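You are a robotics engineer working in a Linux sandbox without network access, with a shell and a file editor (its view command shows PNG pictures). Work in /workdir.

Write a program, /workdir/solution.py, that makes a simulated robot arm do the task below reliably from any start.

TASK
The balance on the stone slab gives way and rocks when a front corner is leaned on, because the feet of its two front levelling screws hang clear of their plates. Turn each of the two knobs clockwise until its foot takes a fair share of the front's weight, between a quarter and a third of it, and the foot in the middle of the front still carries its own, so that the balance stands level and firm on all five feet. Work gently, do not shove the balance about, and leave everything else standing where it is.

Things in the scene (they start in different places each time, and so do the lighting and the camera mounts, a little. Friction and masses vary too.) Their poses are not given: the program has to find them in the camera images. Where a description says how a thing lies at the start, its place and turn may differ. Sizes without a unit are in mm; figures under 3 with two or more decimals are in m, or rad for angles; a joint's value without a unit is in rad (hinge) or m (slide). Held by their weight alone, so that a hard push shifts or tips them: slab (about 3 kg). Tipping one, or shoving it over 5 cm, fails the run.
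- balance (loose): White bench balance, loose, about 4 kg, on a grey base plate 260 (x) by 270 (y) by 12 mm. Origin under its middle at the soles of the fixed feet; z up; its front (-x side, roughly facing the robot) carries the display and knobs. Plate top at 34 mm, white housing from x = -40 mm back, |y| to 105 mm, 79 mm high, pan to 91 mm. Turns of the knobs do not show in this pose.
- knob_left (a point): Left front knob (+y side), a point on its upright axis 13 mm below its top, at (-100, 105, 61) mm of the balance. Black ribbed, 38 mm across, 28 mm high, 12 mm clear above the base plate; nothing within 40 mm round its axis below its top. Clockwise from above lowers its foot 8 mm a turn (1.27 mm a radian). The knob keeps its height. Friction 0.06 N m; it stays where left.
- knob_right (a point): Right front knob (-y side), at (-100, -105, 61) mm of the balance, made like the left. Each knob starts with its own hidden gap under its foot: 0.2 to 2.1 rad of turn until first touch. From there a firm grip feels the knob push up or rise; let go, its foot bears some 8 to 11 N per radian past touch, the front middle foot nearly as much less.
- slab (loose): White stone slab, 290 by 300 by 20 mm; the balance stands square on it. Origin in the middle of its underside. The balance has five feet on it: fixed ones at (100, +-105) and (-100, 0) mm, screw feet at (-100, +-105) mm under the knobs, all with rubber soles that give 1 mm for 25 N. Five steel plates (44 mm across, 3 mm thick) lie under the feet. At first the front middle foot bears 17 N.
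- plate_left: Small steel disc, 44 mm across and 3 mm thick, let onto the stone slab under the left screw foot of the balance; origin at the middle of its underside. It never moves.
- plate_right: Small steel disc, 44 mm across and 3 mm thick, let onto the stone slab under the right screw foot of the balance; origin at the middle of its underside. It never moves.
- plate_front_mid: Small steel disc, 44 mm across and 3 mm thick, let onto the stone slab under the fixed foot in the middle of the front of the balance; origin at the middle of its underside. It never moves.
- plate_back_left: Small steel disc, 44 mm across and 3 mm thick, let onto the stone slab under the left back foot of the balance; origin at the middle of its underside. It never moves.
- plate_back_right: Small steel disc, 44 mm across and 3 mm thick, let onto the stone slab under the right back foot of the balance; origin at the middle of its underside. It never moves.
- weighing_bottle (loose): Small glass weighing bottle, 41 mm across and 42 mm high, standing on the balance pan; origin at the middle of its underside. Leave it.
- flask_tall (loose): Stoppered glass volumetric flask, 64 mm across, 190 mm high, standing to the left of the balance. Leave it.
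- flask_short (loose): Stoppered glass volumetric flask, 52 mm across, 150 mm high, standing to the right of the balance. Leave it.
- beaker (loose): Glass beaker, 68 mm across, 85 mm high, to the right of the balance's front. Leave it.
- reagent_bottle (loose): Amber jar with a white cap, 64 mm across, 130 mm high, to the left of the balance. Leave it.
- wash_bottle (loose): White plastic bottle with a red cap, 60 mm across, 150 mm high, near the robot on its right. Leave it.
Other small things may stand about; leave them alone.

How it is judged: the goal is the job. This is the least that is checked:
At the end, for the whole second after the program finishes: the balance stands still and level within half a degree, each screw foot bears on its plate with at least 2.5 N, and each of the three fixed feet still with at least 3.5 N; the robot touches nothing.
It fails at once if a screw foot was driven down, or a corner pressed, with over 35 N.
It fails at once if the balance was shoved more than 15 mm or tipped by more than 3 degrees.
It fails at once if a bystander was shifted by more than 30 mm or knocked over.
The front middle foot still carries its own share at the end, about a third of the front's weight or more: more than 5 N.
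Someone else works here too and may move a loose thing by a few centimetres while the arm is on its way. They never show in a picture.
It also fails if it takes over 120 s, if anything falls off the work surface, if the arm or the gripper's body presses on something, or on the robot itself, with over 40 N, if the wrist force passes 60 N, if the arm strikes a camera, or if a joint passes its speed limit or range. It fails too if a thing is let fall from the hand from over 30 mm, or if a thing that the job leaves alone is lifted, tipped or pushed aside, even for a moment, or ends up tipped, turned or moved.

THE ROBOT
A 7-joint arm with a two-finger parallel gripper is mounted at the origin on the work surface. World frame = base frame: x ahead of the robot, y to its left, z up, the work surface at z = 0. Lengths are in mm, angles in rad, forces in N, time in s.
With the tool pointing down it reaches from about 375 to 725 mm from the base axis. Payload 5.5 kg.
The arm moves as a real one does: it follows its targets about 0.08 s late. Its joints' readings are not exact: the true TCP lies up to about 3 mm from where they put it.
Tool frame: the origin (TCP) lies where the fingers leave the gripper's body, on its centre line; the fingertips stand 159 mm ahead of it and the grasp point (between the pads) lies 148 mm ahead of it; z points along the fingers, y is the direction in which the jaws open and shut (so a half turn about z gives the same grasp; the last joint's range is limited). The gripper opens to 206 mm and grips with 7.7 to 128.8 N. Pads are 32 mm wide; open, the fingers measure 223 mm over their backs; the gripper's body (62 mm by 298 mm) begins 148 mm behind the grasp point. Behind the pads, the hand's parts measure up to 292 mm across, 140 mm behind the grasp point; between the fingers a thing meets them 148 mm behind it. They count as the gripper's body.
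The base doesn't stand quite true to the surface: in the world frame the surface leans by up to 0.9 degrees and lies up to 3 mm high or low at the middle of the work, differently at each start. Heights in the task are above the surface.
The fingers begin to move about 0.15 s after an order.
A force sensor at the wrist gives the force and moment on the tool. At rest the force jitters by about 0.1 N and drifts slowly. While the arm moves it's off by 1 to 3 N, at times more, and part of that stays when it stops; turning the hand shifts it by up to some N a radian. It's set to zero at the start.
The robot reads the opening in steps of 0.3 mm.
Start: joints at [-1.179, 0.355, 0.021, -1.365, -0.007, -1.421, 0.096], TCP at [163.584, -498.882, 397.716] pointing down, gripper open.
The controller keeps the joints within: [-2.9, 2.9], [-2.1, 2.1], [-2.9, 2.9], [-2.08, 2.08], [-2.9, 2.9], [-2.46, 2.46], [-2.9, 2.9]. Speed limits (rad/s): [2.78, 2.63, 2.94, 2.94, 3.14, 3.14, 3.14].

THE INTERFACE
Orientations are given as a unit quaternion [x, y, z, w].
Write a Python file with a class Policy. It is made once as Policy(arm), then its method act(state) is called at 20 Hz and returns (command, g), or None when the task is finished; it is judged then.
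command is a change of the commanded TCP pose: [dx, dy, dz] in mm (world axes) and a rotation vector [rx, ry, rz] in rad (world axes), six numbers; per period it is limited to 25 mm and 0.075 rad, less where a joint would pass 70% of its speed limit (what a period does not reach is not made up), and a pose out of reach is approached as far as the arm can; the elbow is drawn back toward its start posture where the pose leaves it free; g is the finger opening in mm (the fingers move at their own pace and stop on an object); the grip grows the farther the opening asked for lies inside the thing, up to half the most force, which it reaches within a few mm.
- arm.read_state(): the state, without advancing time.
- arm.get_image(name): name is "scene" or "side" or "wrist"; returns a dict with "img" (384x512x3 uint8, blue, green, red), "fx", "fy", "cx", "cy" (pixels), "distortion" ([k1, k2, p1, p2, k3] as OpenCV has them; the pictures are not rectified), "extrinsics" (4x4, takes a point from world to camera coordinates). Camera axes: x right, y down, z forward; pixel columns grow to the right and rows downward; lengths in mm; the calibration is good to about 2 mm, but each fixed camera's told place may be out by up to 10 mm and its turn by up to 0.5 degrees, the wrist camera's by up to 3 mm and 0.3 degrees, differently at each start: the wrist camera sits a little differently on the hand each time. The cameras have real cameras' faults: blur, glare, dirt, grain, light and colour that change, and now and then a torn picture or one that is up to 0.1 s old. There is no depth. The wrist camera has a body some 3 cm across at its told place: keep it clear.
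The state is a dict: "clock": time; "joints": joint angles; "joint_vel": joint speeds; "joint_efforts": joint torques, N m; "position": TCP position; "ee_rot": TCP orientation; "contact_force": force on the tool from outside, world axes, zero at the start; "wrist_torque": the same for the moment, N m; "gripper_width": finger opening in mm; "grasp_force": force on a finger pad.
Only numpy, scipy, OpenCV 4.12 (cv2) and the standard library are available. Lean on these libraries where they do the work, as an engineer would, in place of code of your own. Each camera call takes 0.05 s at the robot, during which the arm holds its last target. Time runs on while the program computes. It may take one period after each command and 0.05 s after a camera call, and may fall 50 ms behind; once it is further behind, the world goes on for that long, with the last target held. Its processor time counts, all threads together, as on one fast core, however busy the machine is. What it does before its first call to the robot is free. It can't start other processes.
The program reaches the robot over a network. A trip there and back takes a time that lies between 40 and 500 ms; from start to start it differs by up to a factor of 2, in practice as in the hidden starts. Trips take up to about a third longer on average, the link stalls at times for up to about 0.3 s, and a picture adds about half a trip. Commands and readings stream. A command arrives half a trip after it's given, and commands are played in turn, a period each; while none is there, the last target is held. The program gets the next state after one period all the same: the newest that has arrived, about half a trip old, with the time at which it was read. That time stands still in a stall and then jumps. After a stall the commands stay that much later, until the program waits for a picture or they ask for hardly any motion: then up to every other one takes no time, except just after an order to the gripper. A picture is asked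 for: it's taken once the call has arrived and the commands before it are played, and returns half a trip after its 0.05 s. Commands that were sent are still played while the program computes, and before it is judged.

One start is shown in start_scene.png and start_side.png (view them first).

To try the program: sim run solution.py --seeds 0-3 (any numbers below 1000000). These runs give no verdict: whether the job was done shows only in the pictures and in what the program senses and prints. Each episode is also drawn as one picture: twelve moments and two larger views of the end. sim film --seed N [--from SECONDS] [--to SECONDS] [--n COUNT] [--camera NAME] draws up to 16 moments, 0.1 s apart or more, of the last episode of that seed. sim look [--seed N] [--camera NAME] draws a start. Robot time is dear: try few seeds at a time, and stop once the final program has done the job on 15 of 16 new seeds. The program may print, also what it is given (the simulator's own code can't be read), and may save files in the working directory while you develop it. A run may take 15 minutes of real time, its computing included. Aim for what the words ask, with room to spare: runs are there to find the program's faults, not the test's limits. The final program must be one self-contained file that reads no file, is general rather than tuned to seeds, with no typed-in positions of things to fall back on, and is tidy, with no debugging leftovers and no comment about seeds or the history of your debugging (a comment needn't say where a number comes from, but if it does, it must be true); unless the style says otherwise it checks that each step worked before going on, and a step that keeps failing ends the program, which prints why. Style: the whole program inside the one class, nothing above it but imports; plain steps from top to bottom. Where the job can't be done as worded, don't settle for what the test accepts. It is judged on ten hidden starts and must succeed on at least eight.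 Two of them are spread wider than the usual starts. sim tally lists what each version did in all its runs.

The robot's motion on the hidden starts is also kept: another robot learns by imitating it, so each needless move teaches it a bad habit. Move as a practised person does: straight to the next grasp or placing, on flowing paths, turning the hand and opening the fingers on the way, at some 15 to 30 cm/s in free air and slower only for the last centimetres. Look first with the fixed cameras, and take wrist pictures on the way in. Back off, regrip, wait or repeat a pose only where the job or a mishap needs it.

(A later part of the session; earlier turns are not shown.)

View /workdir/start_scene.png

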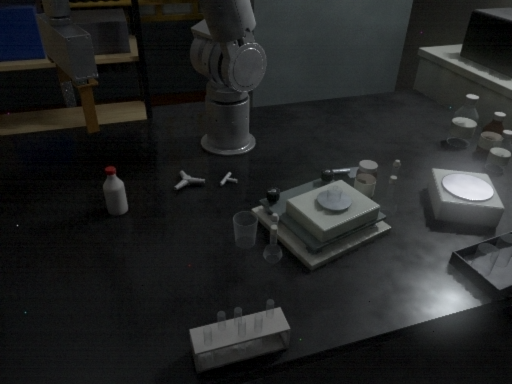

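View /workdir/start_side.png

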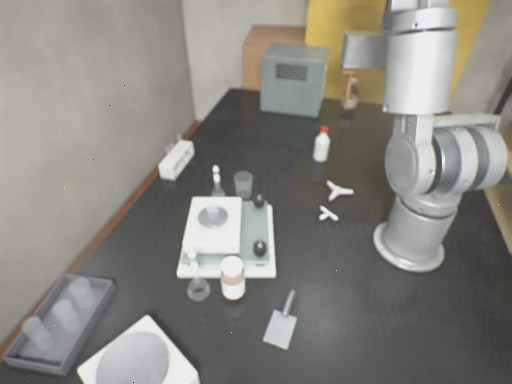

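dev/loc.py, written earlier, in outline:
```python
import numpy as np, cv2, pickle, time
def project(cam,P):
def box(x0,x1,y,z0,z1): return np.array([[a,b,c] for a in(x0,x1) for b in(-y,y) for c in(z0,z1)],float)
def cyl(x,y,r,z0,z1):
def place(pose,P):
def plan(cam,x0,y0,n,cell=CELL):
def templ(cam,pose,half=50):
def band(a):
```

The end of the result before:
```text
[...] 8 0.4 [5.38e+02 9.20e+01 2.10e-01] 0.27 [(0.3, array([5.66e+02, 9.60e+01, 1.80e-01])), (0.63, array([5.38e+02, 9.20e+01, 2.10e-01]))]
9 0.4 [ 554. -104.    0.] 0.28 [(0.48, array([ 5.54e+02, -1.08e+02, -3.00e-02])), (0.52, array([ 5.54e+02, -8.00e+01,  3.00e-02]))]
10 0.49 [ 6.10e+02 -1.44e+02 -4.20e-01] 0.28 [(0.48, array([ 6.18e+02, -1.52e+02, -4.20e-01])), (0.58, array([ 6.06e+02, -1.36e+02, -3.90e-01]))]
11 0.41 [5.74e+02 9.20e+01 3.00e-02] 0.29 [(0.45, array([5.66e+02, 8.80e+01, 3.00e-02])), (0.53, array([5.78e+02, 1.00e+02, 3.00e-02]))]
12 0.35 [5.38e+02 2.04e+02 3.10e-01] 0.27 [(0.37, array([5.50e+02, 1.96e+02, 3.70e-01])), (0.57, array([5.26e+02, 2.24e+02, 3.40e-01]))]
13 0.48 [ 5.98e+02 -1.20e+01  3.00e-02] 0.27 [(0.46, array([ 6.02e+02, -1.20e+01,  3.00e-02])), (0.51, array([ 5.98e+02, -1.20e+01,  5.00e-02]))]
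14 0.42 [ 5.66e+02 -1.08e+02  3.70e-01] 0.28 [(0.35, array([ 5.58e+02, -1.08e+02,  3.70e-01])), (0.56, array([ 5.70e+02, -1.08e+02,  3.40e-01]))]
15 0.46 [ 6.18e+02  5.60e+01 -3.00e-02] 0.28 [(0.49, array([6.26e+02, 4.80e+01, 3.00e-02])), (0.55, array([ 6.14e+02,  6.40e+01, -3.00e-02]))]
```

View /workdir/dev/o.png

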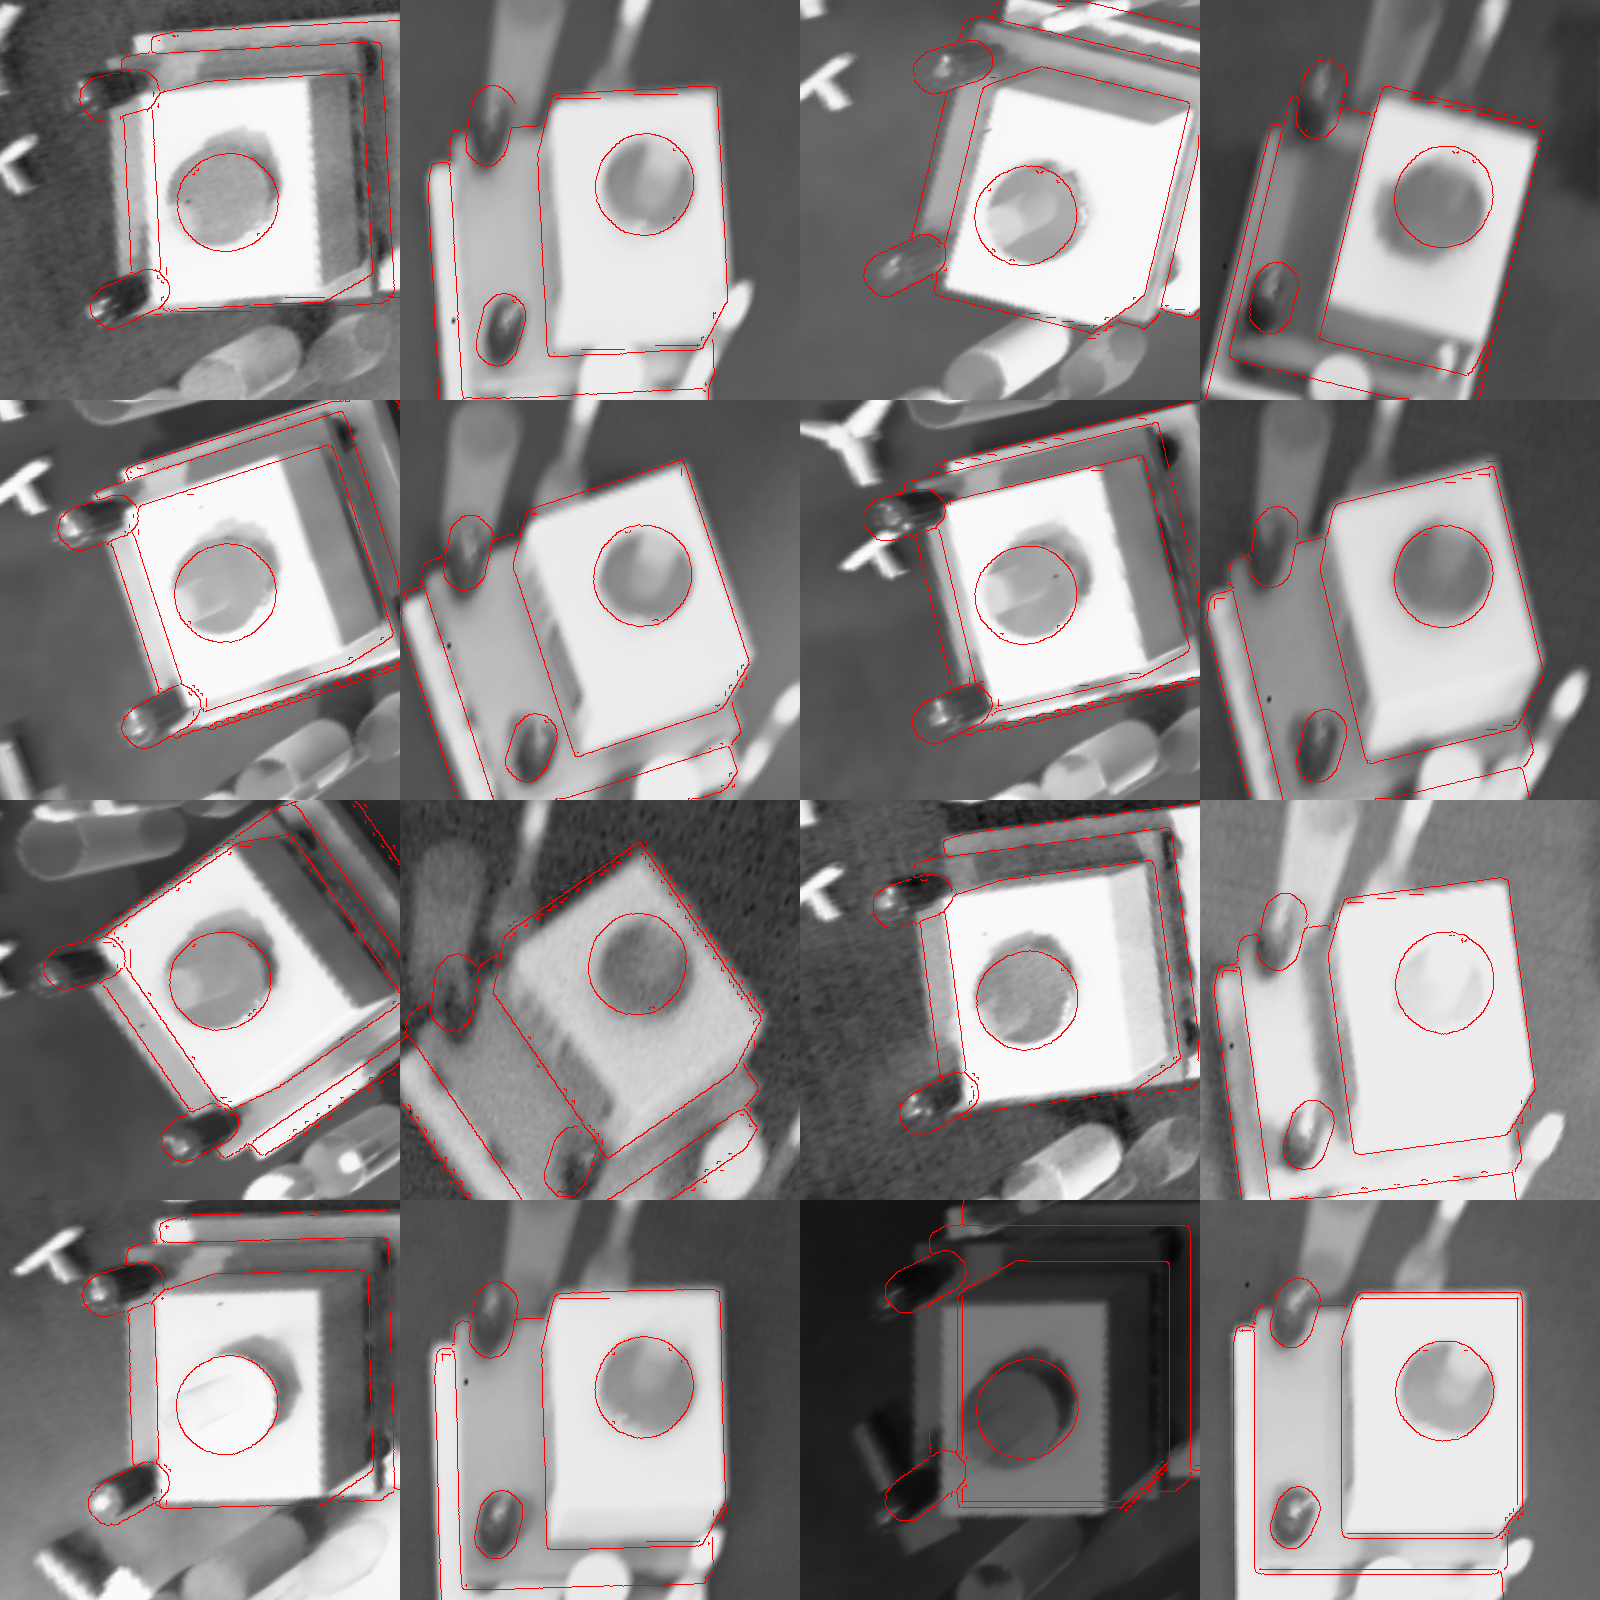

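```bash
cd /workdir; cat > dev/base.py <<'E'
from scipy.spatial.transform import Rotation as Rot
def down(yaw): return Rot.from_euler('z',yaw)*Rot.from_euler('x',np.pi)
class Base:
    def __init__(s,arm):
        s.arm=arm; s.log=[]; s.pics=[]; s.gen=None; s.tag=''; s.extra={}
    def act(s,st):
        s.st=st
        if s.gen is None:
            s.p=np.array(st['position']); s.R=Rot.from_quat(st['ee_rot']); s.g=206.; s.gen=s.run()
        s.log.append(dict(st,tag=s.tag,cp=s.p.copy(),cq=s.R.as_quat(),g=s.g))
        try: c=next(s.gen)
        except StopIteration:
            n='/workdir/dev/data/run_%d.pkl'%(time.time_ns()%10**12)
            pickle.dump(dict(log=s.log,pics=s.pics,extra=s.extra),open(n,'wb')); print(n); return None
        return c,s.g
    def pic(s,n):
        c=s.arm.get_image(n); s.pics.append(dict(c,name=n,tag=s.tag,st=s.arm.read_state(),cp=s.p.copy(),cq=s.R.as_quat())); return c
    def step(s,p,R):
        c=np.r_[p-s.p,(R*s.R.inv()).as_rotvec()]; s.p=np.array(p,float); s.R=R; return c
    def wait(s,n):
        for i in range(n): yield np.zeros(6)
    def move(s,p,R=None,v=250,w=1.3,T=0):
        R=s.R if R is None else R
        p0,R0=s.p.copy(),s.R; rv=(R*R0.inv()).as_rotvec()
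        n=int(max(T,0.3,1.5*np.linalg.norm(p-p0)/v,1.5*np.linalg.norm(rv)/w)*20)+1
        for i in range(1,n+1):
            u=i/n; u=u*u*(3-2*u)
            yield s.step(p0+u*(p-p0),Rot.from_rotvec(u*rv)*R0)
    def turn(s,a,w):
        n=int(abs(a)/w*20)
        for i in range(n): yield s.step(s.p,Rot.from_rotvec([0,0,-a/n])*s.R)
E
cat > dev/p1_body.py <<'E'
class Policy(Base):
    def run(s):
        v,pose=locate([s.pic('scene'),s.pic('side')]); s.extra['pose']=pose
        for k,side in enumerate((-1,1)):
            kn=place(pose,np.array([[-100,105*side,97.]]))[0]
            R=down(np.arctan2(kn[1],kn[0])+0.8); s.g=70; s.tag='fly'
            if k==0: yield from s.move(kn+[0,0,159+130],R)
            yield from s.move(kn+[0,0,159+70],R)
            s.tag='hover%d'%k
            yield from s.wait(2); s.pic('wrist')
            yield from s.move(kn+[0,0,159+25],R); s.g=56
            s.tag='low%d'%k
            yield from s.wait(4); s.pic('wrist')
            if k==1:
                s.g=38; s.tag='rest'; yield from s.wait(20); s.pic('wrist')
                s.tag='turn'; yield from s.turn(2.8,0.6)
                s.tag='rest'; yield from s.wait(20); s.pic('wrist')
                s.tag='back'; yield from s.turn(-1,0.3)
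                s.tag='rest'; yield from s.wait(20)
            else: yield from s.move(kn+[0,0,159+70],R)
        s.pic('scene'); s.pic('side')
E
cat > dev/go.sh <<'E'
#!/bin/bash
# go.sh name seeds
cd /workdir
(sed '/^if __name__/,$d' dev/loc.py; [ -f dev/wr.py ] && sed -e '/^if __name__/,$d' -e '/^from loc/d' dev/wr.py; cat dev/base.py dev/$1_body.py) > dev/$1.py
sim run dev/$1.py --seeds $2 | tee dev/$1.txt
python3 - $1 <<'P'
import re,os,sys
t=open('dev/%s.txt'%sys.argv[1]).read()
for blk in re.split(r'(?m)^seed ',t)[1:]:
    m=re.search(r'/workdir/dev/data/run_\d+.pkl',blk)
    if m: os.rename(m.group(0),'dev/data/%s_%s.pkl'%(sys.argv[1],blk.split(':')[0]))
P
E
chmod +x dev/go.sh; time dev/go.sh p1 0-5
```

```text
seed 0: ran (21.52 s, 0.11 s of it while the program computed)
  peaks (forces smoothed over 0.04 s; joint_speed as a share of its limit): {'wrist_N': 3.68, 'joint_speed': 0.19}
  printed:
    /workdir/dev/data/run_405576956399.pkl
seed 1: ran (23.67 s, 0.22 s of it while the program computed)
  peaks (forces smoothed over 0.04 s; joint_speed as a share of its limit): {'wrist_N': 3.58, 'joint_speed': 0.19}
  printed:
    /workdir/dev/data/run_405805985701.pkl
seed 2: ran (23.02 s, 0.21 s of it while the program computed)
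  peaks (forces smoothed over 0.04 s; joint_speed as a share of its limit): {'wrist_N': 3.7, 'joint_speed': 0.19}
  printed:
    /workdir/dev/data/run_406300712941.pkl
seed 3: ran (21.32 s, 0.22 s of it while the program computed)
  peaks (forces smoothed over 0.04 s; joint_speed as a share of its limit): {'wrist_N': 3.68, 'joint_speed': 0.19}
  printed:
    /workdir/dev/data/run_403441465795.pkl
seed 4: ran (22.2 s, 0.26 s of it while the program computed)
  peaks (forces smoothed over 0.04 s; joint_speed as a share of its limit): {'wrist_N': 3.93, 'joint_speed': 0.19}
  printed:
    /workdir/dev/data/run_433693159408.pkl
seed 5: ran (23.55 s, 0.1 s of it while the program computed)
  peaks (forces smoothed over 0.04 s; joint_speed as a share of its limit): {'wrist_N': 3.68, 'joint_speed': 0.19}
  printed:
    /workdir/dev/data/run_437286510480.pkl
seed 0 drawn, picture: /workdir/pics/film_24_0.png
seed 1 drawn, picture: /workdir/pics/film_24_1.png
seed 2 drawn, picture: /workdir/pics/film_24_2.png
seed 3 drawn, picture: /workdir/pics/film_24_3.png
seed 4 drawn, picture: /workdir/pics/film_24_4.png
seed 5 drawn, picture: /workdir/pics/film_24_5.png
6 run

real	1m13.893s
user	0m0.112s
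sys	0m0.032s
```

```bash
cd /workdir; python3 -c "import matplotlib" ; cat > dev/plot.py <<'E'
import numpy as np, cv2
COL=[(200,0,0),(0,150,0),(0,0,220),(0,160,200),(160,0,160),(90,90,90),(200,160,0),(0,0,0)]
def panel(series,title,w=520,h=260):
    im=np.full((h,w,3),255,np.uint8)
    X=np.concatenate([np.asarray(x) for x,y in series]);Y=np.concatenate([np.asarray(y) for x,y in series])
    x0,x1,y0,y1=X.min(),X.max()+1e-9,Y.min(),Y.max()+1e-9
    f=lambda x,y:np.c_[50+(np.asarray(x)-x0)/(x1-x0)*(w-60),h-20-(np.asarray(y)-y0)/(y1-y0)*(h-40)].astype(np.int32)
    def ticks(a,b):
        s=10**np.floor(np.log10((b-a)/3)); s*=[m for m in(1,2,5,10) if (b-a)/(s*m)<=9][0]
        return np.arange(np.ceil(a/s),np.floor(b/s)+1)*s
    for t in ticks(x0,x1):
        p=f([t,t],[y0,y1]); cv2.line(im,tuple(p[0]),tuple(p[1]),(225,)*3); cv2.putText(im,'%g'%round(t,6),(p[0][0]-10,h-5),0,.38,(0,0,0))
    for t in ticks(y0,y1):
        p=f([x0,x1],[t,t]); cv2.line(im,tuple(p[0]),tuple(p[1]),(225,)*3); cv2.putText(im,'%g'%round(t,6),(2,p[0][1]+4),0,.38,(0,0,0))
    for i,(x,y) in enumerate(series): cv2.polylines(im,[f(x,y)],False,COL[i%8],1,cv2.LINE_AA)
    cv2.putText(im,title,(55,13),0,.45,(0,0,0)); return im
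def grid(ps,n,path='dev/o.png'):
    ps=list(ps)
    while len(ps)%n: ps.append(np.full_like(ps[0],255))
    cv2.imwrite(path,np.vstack([np.hstack(ps[i:i+n]) for i in range(0,len(ps),n)]))
def load(n):
    import pickle
    d=pickle.load(open('/workdir/dev/data/%s.pkl'%n,'rb')); L=d['log']
    d['L']={k:np.array([l[k] for l in L]) for k in L[0]}; return d
E
cd /workdir; PYTHONPATH=dev python3 - <<'E'
from plot import *
ims=[];ps=[]
for s in range(6):
    d=load('p1_%d'%s); L=d['L']
    w=[p['img'] for p in d['pics'] if p['name']=='wrist']; ims+= [w[0],w[1],w[3],w[5]] if s<4 else []
    t=L['clock']
    ps+=[panel([(t,L['contact_force'][:,i]) for i in range(3)],'F'),panel([(t,L['wrist_torque'][:,i]) for i in range(3)],'M'),panel([(t,L['joints'][:,6])]+[(t,L['position'][:,2]/100)],'q7,z')]
grid(ims,4,'dev/w.png');grid(ps,3)
E
```

View /workdir/dev/w.png

View /workdir/dev/o.png

```text
Traceback (most recent call last):
  File "<string>", line 1, in <module>
    import matplotlib
ModuleNotFoundError: No module named 'matplotlib'
Traceback (most recent call last):
  File "<stdin>", line 1, in <module>
  File "/workdir/dev/plot.py", line 1, in <module>
    import numpy as np, cv2
ModuleNotFoundError: No module named 'cv2'
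```

```text
The path /workdir/dev/w.png does not exist. Please provide a valid path.
```

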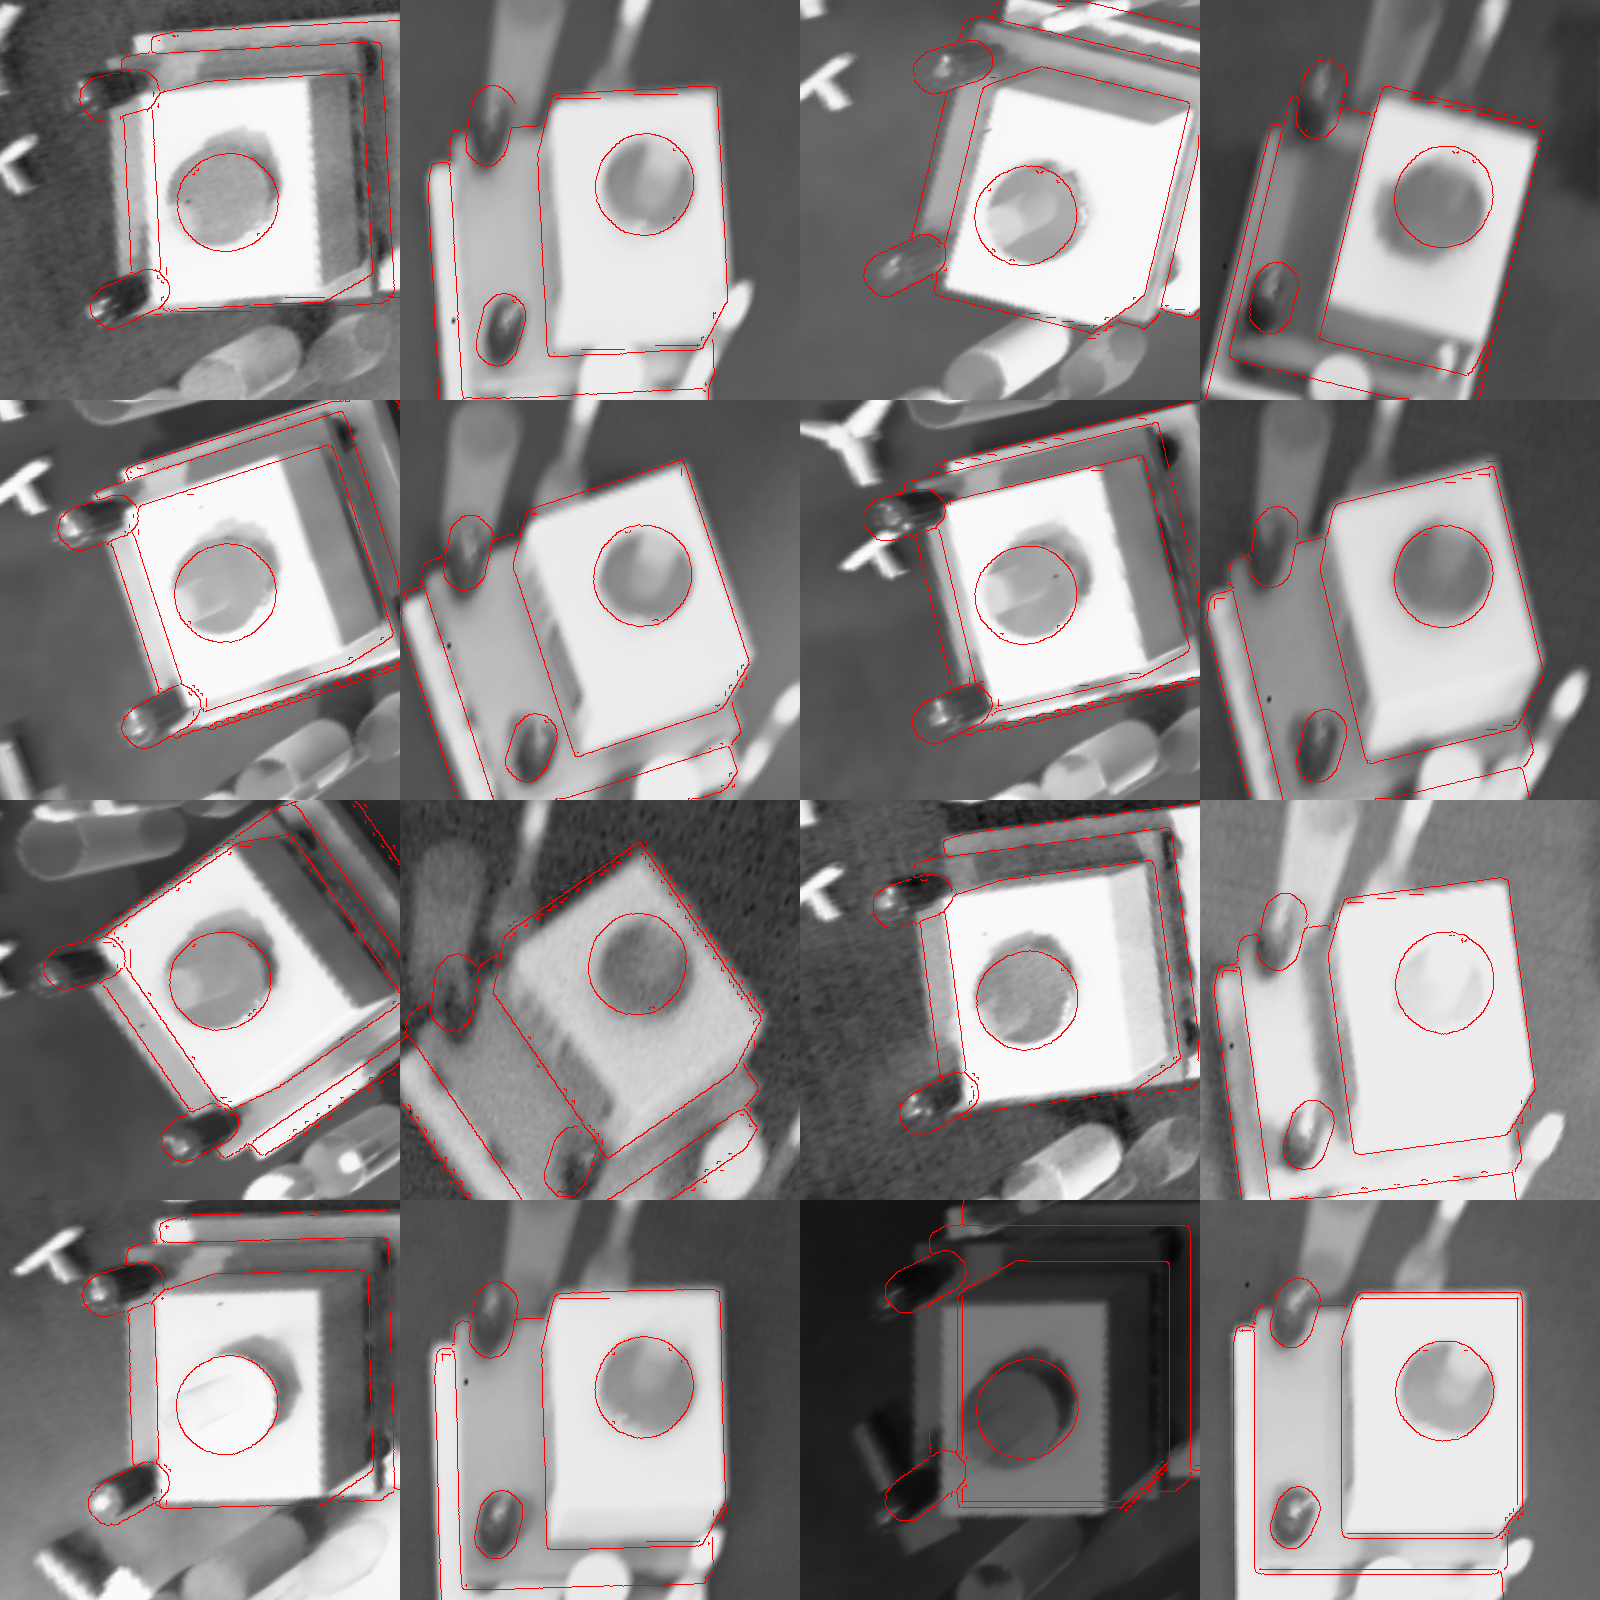

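```bash
cd /workdir; python3 - <<'E'
import sys; sys.path.insert(0,'dev')
from plot import *
ims=[];ps=[]
for s in range(6):
    d=load('p1_%d'%s); L=d['L']
    w=[p['img'] for p in d['pics'] if p['name']=='wrist']; ims+= [w[0],w[1],w[3],w[5]] if s<4 else []
    t=L['clock']
    ps+=[panel([(t,L['contact_force'][:,i]) for i in range(3)],'F'),panel([(t,L['wrist_torque'][:,i]) for i in range(3)],'M'),panel([(t,L['joints'][:,6])]+[(t,L['position'][:,2]/100)],'q7,z')]
grid(ims,4,'dev/w.png');grid(ps,3)
E
```

View /workdir/dev/w.png

View /workdir/dev/o.png

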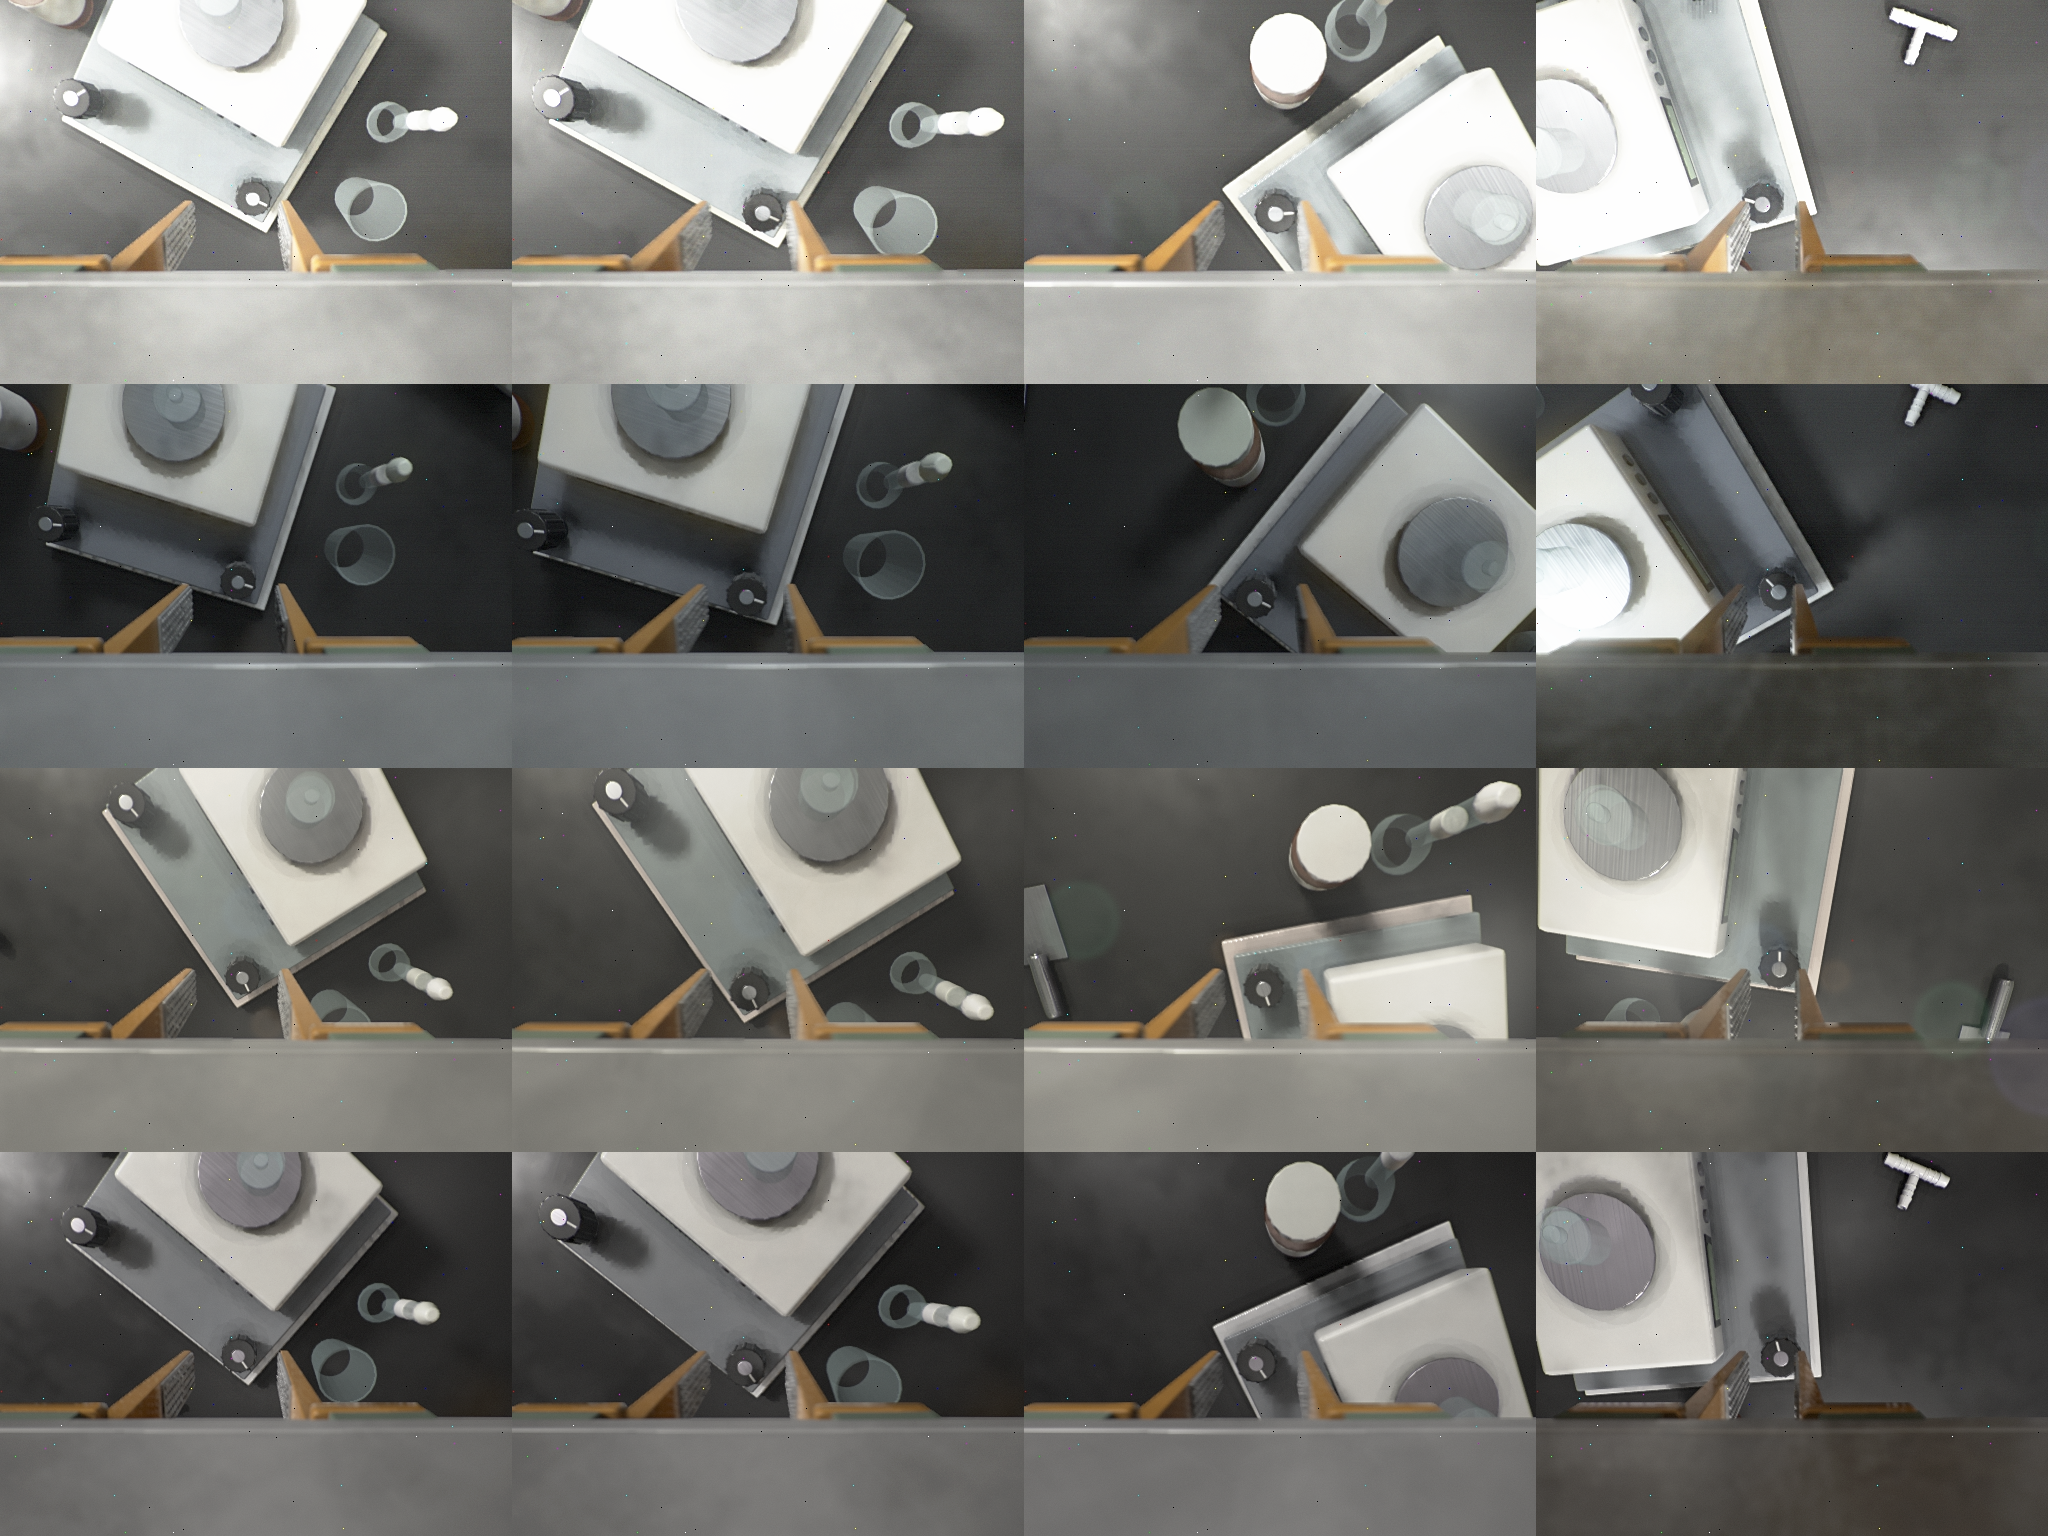

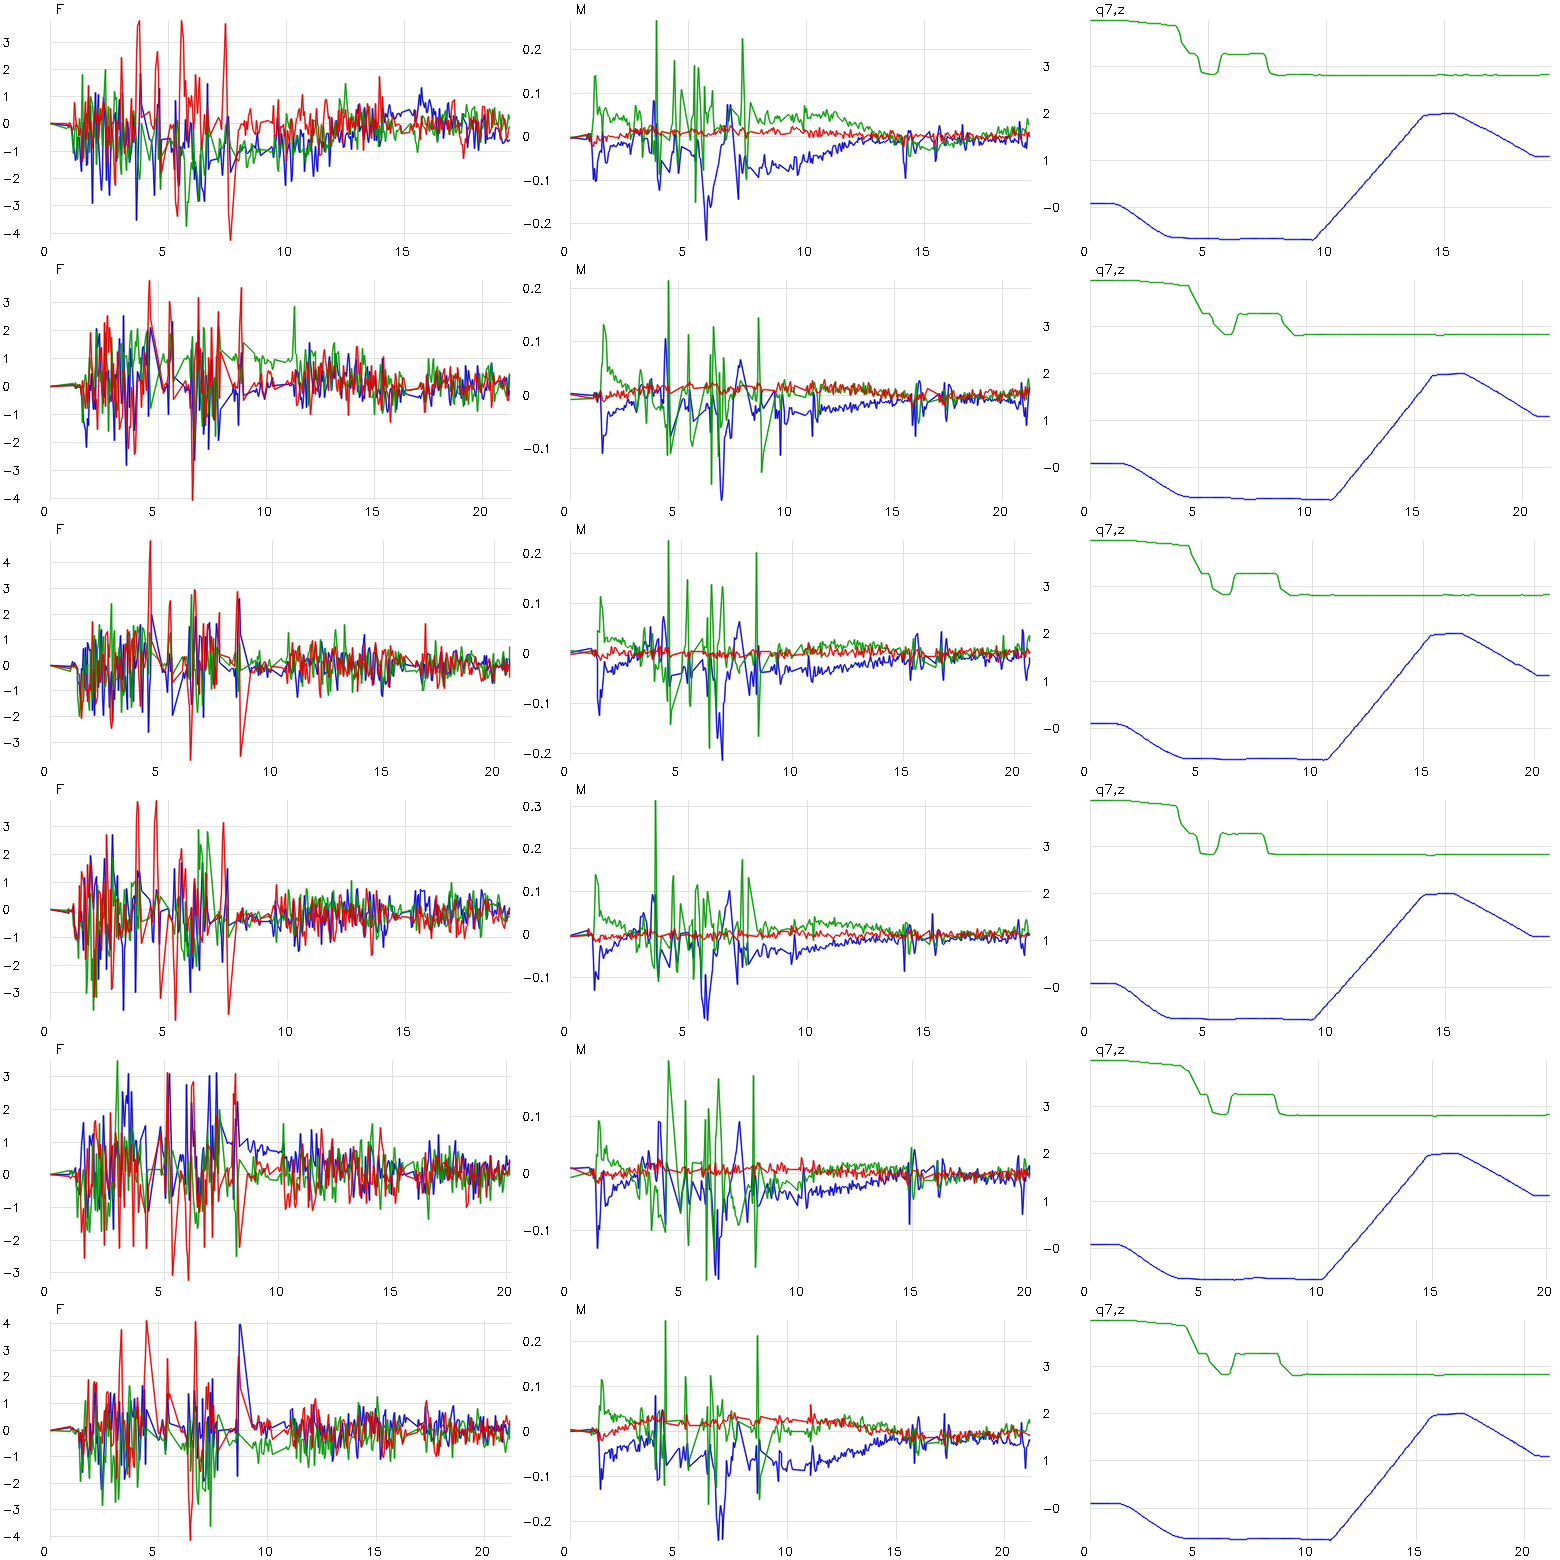

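```bash
cd /workdir; python3 - <<'E'
import sys; sys.path.insert(0,'dev')
from plot import *
from loc import *
ims=[];ps=[]
for s in range(6):
    d=load('p1_%d'%s); L=d['L']; pose=d['extra']['pose']
    w=[p for p in d['pics'] if p['name']=='wrist']
    for i,c in enumerate(w):
        kn=place(pose,np.array([[-100,-105 if i<2 else 105,97.]]))[0]
        n=280;X,Y=np.meshgrid(kn[0]-35+.25*np.arange(n),kn[1]-35+.25*np.arange(n))
        uv=project(c,np.c_[X.ravel(),Y.ravel(),np.full(X.size,97)]).reshape(n,n,2).astype(np.float32)
        im=cv2.remap(c['img'],uv,None,cv2.INTER_CUBIC); ims.append(cv2.normalize(im,None,0,255,cv2.NORM_MINMAX))
    m=L['clock']>L['clock'][L['tag']=='rest'][0]
    t=L['clock'][m]
    if s<3: ps+=[panel([(t,(L['position']-L['cp'])[m,i]) for i in range(3)],'p-cp'),panel([(t,L['contact_force'][m,2])],'Fz'),panel([(t,L['joint_efforts'][m,i]-L['joint_efforts'][m,i].mean()) for i in (1,3,5,6)],'eff')]
    from scipy.spatial.transform import Rotation as Rot
    for c in w[::3]:
        T=np.eye(4);T[:3,:3]=Rot.from_quat(c['st']['ee_rot']).as_matrix();T[:3,3]=c['st']['position']
        X=np.linalg.inv(c['extrinsics']@T); print(s,X[:3,3].round(2),Rot.from_matrix(X[:3,:3]).as_rotvec().round(4))
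grid(ims,6,'dev/w.png');grid(ps,3)
E
```

View /workdir/dev/w.png

View /workdir/dev/o.png

```text
0 [ 71.44  17.9  -95.9 ] [-0.1495 -0.1601  1.5653]
0 [ 71.68  18.82 -96.14] [-0.1523 -0.1564  1.5645]
1 [ 70.46  18.21 -95.39] [-0.1539 -0.1617  1.5643]
1 [ 71.89  18.78 -96.13] [-0.1501 -0.1564  1.5658]
2 [ 71.04  17.68 -95.47] [-0.1496 -0.1617  1.5655]
2 [ 71.7   18.3  -95.95] [-0.1506 -0.158   1.5649]
3 [ 71.95  18.19 -96.3 ] [-0.1494 -0.1573  1.5645]
3 [ 72.2   18.74 -96.38] [-0.1518 -0.1562  1.5639]
4 [ 71.1   17.82 -95.39] [-0.1493 -0.1603  1.5657]
4 [ 71.49  18.27 -95.68] [-0.1509 -0.1586  1.5649]
5 [ 71.01  17.49 -95.32] [-0.1494 -0.1623  1.5652]
5 [ 71.65  18.38 -95.93] [-0.1507 -0.1584  1.565 ]
```

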